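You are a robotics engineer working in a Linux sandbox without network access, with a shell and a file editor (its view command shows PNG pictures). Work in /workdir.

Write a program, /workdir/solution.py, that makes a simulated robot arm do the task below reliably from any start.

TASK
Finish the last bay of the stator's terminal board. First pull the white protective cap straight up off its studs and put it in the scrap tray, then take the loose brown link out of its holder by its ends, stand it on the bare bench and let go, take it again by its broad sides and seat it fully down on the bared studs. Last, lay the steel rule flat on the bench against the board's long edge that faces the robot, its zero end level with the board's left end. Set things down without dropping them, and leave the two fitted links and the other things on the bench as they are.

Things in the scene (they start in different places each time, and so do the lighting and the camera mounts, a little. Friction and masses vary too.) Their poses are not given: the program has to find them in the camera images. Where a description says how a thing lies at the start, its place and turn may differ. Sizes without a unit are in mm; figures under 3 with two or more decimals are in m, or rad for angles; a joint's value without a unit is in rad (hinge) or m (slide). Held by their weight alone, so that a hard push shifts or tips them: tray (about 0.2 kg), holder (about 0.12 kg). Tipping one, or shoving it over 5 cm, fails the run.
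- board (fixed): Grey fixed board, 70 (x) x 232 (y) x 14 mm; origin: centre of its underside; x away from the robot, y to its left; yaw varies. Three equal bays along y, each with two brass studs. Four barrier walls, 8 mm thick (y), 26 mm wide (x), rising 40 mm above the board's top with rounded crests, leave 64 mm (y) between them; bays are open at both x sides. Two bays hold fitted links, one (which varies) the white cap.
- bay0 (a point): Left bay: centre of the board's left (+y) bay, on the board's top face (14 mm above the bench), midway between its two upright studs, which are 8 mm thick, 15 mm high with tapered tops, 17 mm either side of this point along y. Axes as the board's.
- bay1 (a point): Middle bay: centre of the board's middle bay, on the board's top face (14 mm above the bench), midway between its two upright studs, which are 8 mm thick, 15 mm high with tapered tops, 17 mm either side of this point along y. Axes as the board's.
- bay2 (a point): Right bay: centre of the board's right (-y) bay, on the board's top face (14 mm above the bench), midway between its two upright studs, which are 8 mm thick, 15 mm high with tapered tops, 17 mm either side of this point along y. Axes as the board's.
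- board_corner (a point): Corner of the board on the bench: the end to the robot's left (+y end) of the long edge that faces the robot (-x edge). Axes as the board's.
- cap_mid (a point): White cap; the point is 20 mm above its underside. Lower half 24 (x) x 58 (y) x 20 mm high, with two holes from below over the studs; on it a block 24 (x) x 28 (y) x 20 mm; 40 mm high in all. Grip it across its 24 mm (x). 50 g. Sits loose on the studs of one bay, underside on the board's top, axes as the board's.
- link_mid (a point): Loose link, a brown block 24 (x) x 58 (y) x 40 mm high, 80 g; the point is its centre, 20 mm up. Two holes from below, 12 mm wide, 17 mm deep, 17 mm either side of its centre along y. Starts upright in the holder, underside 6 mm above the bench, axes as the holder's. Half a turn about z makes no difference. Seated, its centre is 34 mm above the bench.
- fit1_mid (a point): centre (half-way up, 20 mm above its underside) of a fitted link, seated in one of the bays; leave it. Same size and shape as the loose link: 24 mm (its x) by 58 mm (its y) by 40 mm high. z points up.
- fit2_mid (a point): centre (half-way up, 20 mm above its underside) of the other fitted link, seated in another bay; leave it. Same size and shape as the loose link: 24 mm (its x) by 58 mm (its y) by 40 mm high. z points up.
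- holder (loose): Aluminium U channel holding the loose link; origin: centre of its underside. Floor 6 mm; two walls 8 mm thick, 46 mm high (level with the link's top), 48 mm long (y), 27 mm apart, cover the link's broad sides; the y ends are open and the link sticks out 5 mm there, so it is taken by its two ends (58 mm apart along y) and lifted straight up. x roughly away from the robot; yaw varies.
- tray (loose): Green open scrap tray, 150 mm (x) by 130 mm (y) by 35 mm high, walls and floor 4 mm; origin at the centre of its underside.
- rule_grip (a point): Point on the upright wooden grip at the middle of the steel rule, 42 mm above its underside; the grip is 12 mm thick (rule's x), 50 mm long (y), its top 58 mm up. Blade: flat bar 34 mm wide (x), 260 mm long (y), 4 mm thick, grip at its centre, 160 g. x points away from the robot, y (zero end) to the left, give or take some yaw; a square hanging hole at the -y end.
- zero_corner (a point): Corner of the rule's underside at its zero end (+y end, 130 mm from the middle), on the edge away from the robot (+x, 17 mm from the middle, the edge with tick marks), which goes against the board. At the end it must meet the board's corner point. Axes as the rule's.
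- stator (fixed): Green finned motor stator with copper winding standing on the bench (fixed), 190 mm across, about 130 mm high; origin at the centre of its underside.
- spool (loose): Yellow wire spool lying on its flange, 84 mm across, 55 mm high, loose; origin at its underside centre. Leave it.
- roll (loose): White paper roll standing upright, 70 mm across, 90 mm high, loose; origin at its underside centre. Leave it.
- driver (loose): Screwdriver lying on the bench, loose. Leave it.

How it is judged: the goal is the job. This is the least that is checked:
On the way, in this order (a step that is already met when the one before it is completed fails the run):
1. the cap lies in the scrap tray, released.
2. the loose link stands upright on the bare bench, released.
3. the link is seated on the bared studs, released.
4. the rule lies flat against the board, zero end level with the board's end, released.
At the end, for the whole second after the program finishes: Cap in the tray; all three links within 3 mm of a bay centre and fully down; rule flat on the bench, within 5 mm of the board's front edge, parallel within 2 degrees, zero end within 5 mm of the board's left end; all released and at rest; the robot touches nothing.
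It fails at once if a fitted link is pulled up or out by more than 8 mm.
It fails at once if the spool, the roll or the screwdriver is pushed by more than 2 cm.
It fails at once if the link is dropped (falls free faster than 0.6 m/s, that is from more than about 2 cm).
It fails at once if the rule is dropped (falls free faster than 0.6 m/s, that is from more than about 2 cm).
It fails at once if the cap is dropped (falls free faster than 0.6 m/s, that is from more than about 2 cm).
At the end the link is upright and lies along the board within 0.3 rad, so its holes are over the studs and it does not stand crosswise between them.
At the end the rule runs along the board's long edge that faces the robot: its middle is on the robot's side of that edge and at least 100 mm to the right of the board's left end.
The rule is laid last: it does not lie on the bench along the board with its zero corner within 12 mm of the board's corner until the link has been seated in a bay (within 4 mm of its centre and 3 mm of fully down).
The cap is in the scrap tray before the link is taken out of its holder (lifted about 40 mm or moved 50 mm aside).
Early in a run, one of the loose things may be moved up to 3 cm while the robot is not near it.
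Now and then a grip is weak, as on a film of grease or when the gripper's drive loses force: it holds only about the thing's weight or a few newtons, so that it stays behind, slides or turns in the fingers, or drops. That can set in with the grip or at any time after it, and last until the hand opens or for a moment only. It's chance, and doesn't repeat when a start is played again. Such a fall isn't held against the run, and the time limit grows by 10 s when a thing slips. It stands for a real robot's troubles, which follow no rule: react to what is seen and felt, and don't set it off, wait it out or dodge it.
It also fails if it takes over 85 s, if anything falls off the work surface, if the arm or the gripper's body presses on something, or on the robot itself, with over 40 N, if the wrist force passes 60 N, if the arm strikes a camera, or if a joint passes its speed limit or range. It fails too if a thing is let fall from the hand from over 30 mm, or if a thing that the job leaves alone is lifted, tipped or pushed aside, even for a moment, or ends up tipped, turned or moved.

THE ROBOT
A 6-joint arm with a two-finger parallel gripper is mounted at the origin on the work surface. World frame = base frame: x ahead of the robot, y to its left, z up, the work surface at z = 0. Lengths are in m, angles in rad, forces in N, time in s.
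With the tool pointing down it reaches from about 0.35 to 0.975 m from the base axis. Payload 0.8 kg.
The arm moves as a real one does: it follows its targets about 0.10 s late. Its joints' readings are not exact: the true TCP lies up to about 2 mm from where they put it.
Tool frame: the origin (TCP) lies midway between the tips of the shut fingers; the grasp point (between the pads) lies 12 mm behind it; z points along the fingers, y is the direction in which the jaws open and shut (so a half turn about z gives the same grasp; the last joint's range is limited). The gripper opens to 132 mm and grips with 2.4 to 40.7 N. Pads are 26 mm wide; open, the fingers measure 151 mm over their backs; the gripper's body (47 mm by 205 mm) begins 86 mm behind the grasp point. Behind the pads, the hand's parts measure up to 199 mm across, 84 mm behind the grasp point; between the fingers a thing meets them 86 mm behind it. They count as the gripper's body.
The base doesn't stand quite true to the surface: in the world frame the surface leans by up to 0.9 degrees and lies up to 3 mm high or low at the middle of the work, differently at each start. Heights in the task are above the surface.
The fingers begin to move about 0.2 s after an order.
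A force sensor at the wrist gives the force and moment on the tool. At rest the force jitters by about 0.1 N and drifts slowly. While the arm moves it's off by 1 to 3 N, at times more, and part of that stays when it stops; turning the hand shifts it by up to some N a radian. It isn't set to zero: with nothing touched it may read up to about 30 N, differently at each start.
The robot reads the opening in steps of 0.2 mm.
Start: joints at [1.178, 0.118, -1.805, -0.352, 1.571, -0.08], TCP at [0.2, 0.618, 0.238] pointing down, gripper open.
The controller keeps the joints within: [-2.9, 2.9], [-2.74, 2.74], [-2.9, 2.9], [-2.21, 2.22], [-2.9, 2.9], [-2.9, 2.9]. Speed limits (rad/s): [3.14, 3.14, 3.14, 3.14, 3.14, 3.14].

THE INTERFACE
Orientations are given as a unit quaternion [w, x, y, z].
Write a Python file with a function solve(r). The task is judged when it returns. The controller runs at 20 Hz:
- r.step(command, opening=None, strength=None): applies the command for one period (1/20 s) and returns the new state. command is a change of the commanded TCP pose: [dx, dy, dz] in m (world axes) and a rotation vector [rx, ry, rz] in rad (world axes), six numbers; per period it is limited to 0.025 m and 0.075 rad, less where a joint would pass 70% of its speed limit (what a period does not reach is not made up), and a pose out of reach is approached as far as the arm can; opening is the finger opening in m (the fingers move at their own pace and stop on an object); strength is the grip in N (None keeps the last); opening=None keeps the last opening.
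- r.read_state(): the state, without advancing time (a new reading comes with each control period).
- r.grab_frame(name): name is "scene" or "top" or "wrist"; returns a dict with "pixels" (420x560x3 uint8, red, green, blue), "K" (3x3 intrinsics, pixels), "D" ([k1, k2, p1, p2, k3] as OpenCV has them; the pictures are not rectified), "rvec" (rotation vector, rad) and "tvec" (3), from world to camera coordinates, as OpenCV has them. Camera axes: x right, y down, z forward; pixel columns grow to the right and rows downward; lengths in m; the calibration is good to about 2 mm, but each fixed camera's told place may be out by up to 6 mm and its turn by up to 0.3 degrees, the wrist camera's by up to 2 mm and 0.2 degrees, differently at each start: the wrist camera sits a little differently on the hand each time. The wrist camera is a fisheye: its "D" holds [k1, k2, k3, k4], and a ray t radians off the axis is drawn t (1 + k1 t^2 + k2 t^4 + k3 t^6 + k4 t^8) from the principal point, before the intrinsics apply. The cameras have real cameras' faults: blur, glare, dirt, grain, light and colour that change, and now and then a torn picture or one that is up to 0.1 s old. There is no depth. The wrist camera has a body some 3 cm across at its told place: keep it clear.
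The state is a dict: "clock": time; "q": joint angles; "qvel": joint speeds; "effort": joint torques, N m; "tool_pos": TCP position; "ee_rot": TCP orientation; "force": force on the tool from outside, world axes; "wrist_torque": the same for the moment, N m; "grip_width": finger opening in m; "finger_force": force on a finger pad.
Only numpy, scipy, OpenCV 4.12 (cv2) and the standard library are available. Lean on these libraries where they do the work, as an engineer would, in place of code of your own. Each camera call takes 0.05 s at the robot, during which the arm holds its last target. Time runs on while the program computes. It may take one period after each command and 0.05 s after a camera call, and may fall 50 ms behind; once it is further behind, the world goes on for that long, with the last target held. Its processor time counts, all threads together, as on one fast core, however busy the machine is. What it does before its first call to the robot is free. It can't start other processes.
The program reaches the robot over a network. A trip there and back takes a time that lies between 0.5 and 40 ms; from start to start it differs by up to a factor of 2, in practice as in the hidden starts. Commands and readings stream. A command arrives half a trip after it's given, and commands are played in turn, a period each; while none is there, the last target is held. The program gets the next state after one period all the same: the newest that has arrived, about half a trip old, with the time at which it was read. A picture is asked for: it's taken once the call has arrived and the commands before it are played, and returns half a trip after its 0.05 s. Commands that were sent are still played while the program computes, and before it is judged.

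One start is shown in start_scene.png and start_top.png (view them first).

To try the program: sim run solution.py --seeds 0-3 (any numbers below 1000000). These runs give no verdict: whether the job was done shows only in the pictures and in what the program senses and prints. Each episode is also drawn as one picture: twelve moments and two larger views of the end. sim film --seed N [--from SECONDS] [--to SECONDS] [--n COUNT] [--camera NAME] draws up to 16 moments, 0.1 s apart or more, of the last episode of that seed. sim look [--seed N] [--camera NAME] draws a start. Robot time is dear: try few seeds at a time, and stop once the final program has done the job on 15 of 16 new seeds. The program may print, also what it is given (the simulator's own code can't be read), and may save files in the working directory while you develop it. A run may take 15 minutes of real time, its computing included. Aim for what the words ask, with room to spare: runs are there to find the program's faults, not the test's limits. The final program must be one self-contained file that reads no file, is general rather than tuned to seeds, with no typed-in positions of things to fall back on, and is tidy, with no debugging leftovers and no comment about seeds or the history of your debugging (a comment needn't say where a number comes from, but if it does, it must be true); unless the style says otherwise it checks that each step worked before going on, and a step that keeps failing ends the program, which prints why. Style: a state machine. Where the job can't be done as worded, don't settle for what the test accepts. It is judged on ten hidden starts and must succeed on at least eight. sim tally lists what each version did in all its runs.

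View /workdir/start_scene.png

View /workdir/start_top.png

```bash
cd /workdir; ls -la; sim --help; sim run --help; sim film --help; sim look --help; nproc; python3 -V; python3 -c "import matplotlib, PIL"
```

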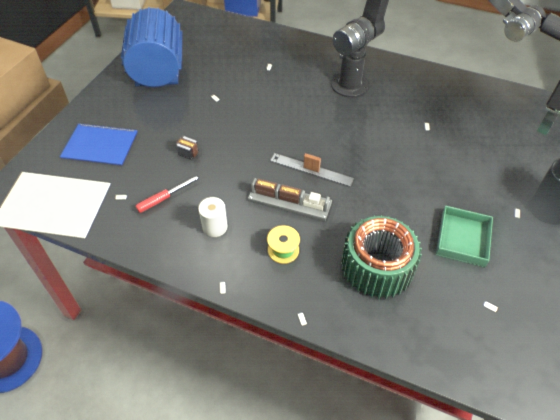

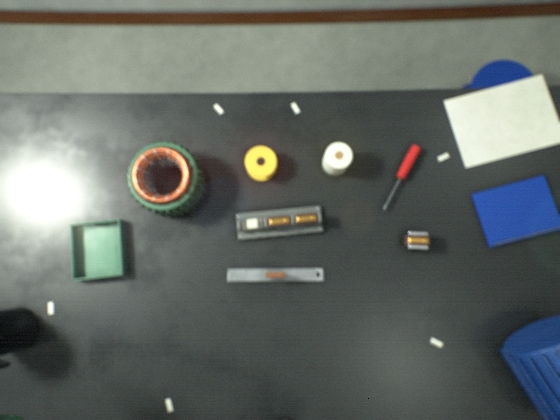

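```text
total 628
drwxr-xr-x  3 agent agent   4096 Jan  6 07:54 .
drwxr-xr-x 23 root  root    4096 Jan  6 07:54 ..
drwxr-xr-x  2 agent agent   4096 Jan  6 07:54 pics
-rw-r--r--  1 agent agent 306099 Jan  1  1970 start_scene.png
-rw-r--r--  1 agent agent 321865 Jan  1  1970 start_top.png
usage: sim [-h] {run,look,film,tally} ...

positional arguments:
  {run,look,film,tally}

options:
  -h, --help            show this help message and exit
usage: sim run [-h] [--seeds SEEDS] [--film] program

positional arguments:
  program

options:
  -h, --help     show this help message and exit
  --seeds SEEDS
  --film
usage: sim film [-h] [--seed SEED] [--from START] [--to STOP] [--n N]
                [--camera CAMERA]

options:
  -h, --help       show this help message and exit
  --seed SEED
  --from START
  --to STOP
  --n N
  --camera CAMERA
usage: sim look [-h] [--seed SEED] [--camera CAMERA]

options:
  -h, --help       show this help message and exit
  --seed SEED
  --camera CAMERA
4
Python 3.13.15
Traceback (most recent call last):
  File "<string>", line 1, in <module>
    import matplotlib, PIL
ModuleNotFoundError: No module named 'matplotlib'
```

```bash
cd /workdir; for s in 1 2 3; do sim look --seed $s; done; sim look --seed 1 --camera wrist;  sim look --seed 1 --camera top; ls -la pics; sim tally; python3 -c "import cv2,scipy,numpy;print(cv2.__version__,scipy.__version__,numpy.__version__)"
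```

```text
picture: /workdir/pics/look_1.png
picture: /workdir/pics/look_2.png
picture: /workdir/pics/look_3.png
picture: /workdir/pics/look_4.png
picture: /workdir/pics/look_5.png
total 1264
drwxr-xr-x 2 agent agent   4096 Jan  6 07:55 .
drwxr-xr-x 3 agent agent   4096 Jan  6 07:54 ..
-rw-r--r-- 1 agent agent 229646 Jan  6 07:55 look_1.png
-rw-r--r-- 1 agent agent 233436 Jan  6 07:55 look_2.png
-rw-r--r-- 1 agent agent 247305 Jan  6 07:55 look_3.png
-rw-r--r-- 1 agent agent 321680 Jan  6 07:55 look_4.png
-rw-r--r-- 1 agent agent 242201 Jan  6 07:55 look_5.png
no runs yet
4.12.0 1.16.1 2.3.5
```

```bash
cd /workdir; python3 -c "
import cv2,numpy as np
im=[cv2.imread(f'pics/look_{i}.png') for i in range(1,6)]
print([i.shape for i in im])
im.append(im[0]*0)
cv2.imwrite('pics/m.png',np.vstack([np.hstack(im[:3]),np.hstack(im[3:])]))"
```

View /workdir/pics/m.png

```text
[(420, 560, 3), (420, 560, 3), (420, 560, 3), (420, 560, 3), (420, 560, 3)]
```

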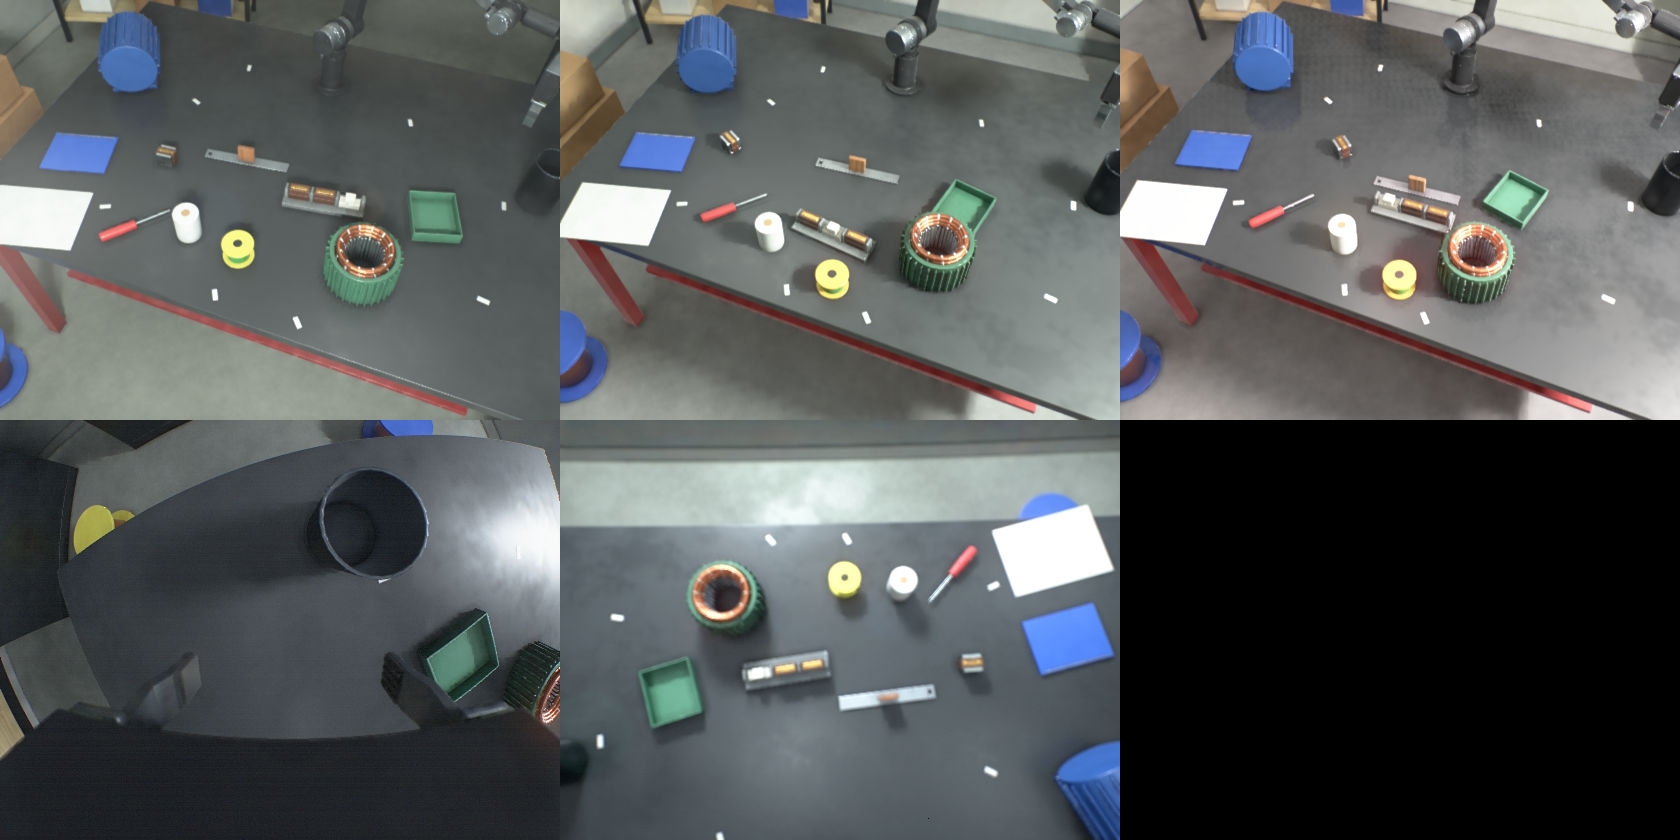

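```bash
cd /workdir; mkdir -p dev data; cat > dev/probe0.py <<'E'
import numpy as np, pickle, time
from scipy.spatial.transform import Rotation as Ro
def solve(r):
    np.set_printoptions(precision=4,suppress=True)
    s=r.read_state(); print(s)
    q=s['ee_rot']; R=Ro.from_quat([q[1],q[2],q[3],q[0]]).as_matrix(); print(R)
    out={}
    for n in ('scene','top','wrist'):
        f=r.grab_frame(n); out[n]=f
        Rc=Ro.from_rotvec(f['rvec']).as_matrix(); c=-Rc.T@np.array(f['tvec'])
        print(n,list(f),f['K'],f['D'],c,Rc.T,sep='\n')
        if n=='wrist': print('in tool',R.T@(c-s['tool_pos']),R.T@Rc.T)
        print(r.read_state()['clock'])
    pickle.dump(out,open('data/p0_%d.pkl'%(time.time()*1000%1e8),'wb'))
E
sim run dev/probe0.py --seeds 0-1; ls data pics
```

```text
seed 0: ran (1.46 s)
  peaks (forces smoothed over 0.04 s; joint_speed as a share of its limit): {'wrist_N': 0.03, 'joint_speed': 0.0}
  printed:
    {'clock': 0.0, 'q': array([ 1.1788,  0.1182, -1.8055, -0.3367,  1.5737, -0.0801]), 'qvel': array([ 0.0023, -0.0031,  0.0025, -0.0028, -0.0001, -0.0015]), 'effort': array([ -0.022 , -19.1757,  15.0899,  -1.7827,  -0.0011,   0.0029]), 'tool_pos': array([0.1975, 0.6153, 0.2353]), 'ee_rot': array([ 0.003 ,  0.8083,  0.5887, -0.0077]), 'force': array([  6.2333,  12.1895, -20.4308]), 'wrist_torque': array([ 0.3177, -0.3846, -0.1321]), 'finger_force': 0.0, 'grip_width': 0.132384}
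    [[ 0.3068  0.9517 -0.0089]
     [ 0.9516 -0.3069 -0.0139]
     [-0.016  -0.0042 -0.9999]]
    scene
    ['pixels', 'K', 'D', 'rvec', 'tvec']
    [[532.7233   0.     273.2817]
     [  0.     532.2683 204.4133]
     [  0.       0.       1.    ]]
    [0. 0. 0. 0. 0.]
    [1.463  0.3312 1.2415]
    [[-0.3748  0.7316 -0.5694]
     [ 0.927   0.3057 -0.2174]
     [ 0.0151 -0.6093 -0.7928]]
    0.05
    top
    ['pixels', 'K', 'D', 'rvec', 'tvec']
    [[437.675    0.     276.9625]
     [  0.     437.675  208.625 ]
     [  0.       0.       1.    ]]
    [0.069 0.    0.    0.    0.   ]
    [ 0.4412 -0.0188  1.1859]
    [[-0.0073 -0.9868  0.1618]
     [-1.      0.0083  0.0052]
     [-0.0065 -0.1617 -0.9868]]
    0.1
    wrist
    ['pixels', 'K', 'D', 'rvec', 'tvec']
    [[262.1675   0.     288.9605]
     [  0.     262.2725 208.8175]
     [  0.       0.       1.    ]]
    [-0.0232 -0.0004 -0.0001 -0.0005]
    [0.2192 0.6869 0.4004]
    [[ 0.9517 -0.2945 -0.0865]
     [-0.307  -0.9165 -0.2565]
     [-0.0037  0.2706 -0.9627]]
    in tool [ 0.0722 -0.002  -0.1662] [[-0.0001 -0.9669 -0.2552]
     [ 1.     -0.0002  0.0004]
     [-0.0005 -0.2552  0.9669]]
    0.1583
seed 1: ran (1.46 s)
  peaks (forces smoothed over 0.04 s; joint_speed as a share of its limit): {'wrist_N': 0.63, 'joint_speed': 0.02}
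  printed:
    {'clock': 0.0, 'q': array([ 1.1836,  0.1256, -1.8056, -0.337 ,  1.5768, -0.08  ]), 'qvel': array([-0.0032, -0.0084,  0.0285, -0.0394,  0.0279,  0.0041]), 'effort': array([ -0.1653, -12.0633,  14.2208,  -1.7601,   0.0145,   0.0067]), 'tool_pos': array([0.194 , 0.6167, 0.2306]), 'ee_rot': array([ 0.0036,  0.8069,  0.5905, -0.0116]), 'force': array([  1.873 , -11.4715,  -5.2643]), 'wrist_torque': array([-0.1314,  0.0411, -0.1296]), 'finger_force': 0.0, 'grip_width': 0.132384}
    [[ 0.3023  0.9531 -0.0144]
     [ 0.9529 -0.3026 -0.0195]
     [-0.0229 -0.0079 -0.9997]]
    scene
    ['pixels', 'K', 'D', 'rvec', 'tvec']
    [[532.7233   0.     273.2817]
     [  0.     532.2683 204.4133]
     [  0.       0.       1.    ]]
    [0. 0. 0. 0. 0.]
    [1.4803 0.3211 1.1869]
    [[-0.3462  0.7295 -0.5899]
     [ 0.9381  0.2759 -0.2094]
     [ 0.01   -0.6258 -0.7799]]
    0.05
    top
    ['pixels', 'K', 'D', 'rvec', 'tvec']
    [[437.675    0.     276.9625]
     [  0.     437.675  208.625 ]
     [  0.       0.       1.    ]]
    [0.069 0.    0.    0.    0.   ]
    [0.4383 0.0026 1.2066]
    [[-0.0199 -0.9872  0.1583]
     [-0.9998  0.0202 -0.0001]
     [-0.0031 -0.1583 -0.9874]]
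    0.1083
    wrist
    ['pixels', 'K', 'D', 'rvec', 'tvec']
    [[262.1675   0.     288.9605]
     [  0.     262.2725 208.8175]
     [  0.       0.       1.    ]]
    [-0.0232 -0.0004 -0.0001 -0.0005]
    [0.2165 0.6891 0.3946]
    [[ 0.9531 -0.2894 -0.089 ]
     [-0.3027 -0.9159 -0.2636]
     [-0.0052  0.2782 -0.9605]]
    in tool [ 0.0721 -0.0018 -0.1657] [[-0.0002 -0.9666 -0.2561]
     [ 1.     -0.0009  0.0025]
     [-0.0026 -0.2561  0.9666]]
    0.1583
2 run
data:
p0_22173449.pkl
p0_22174209.pkl

pics:
look_1.png
look_2.png
look_3.png
look_4.png
look_5.png
m.png
```

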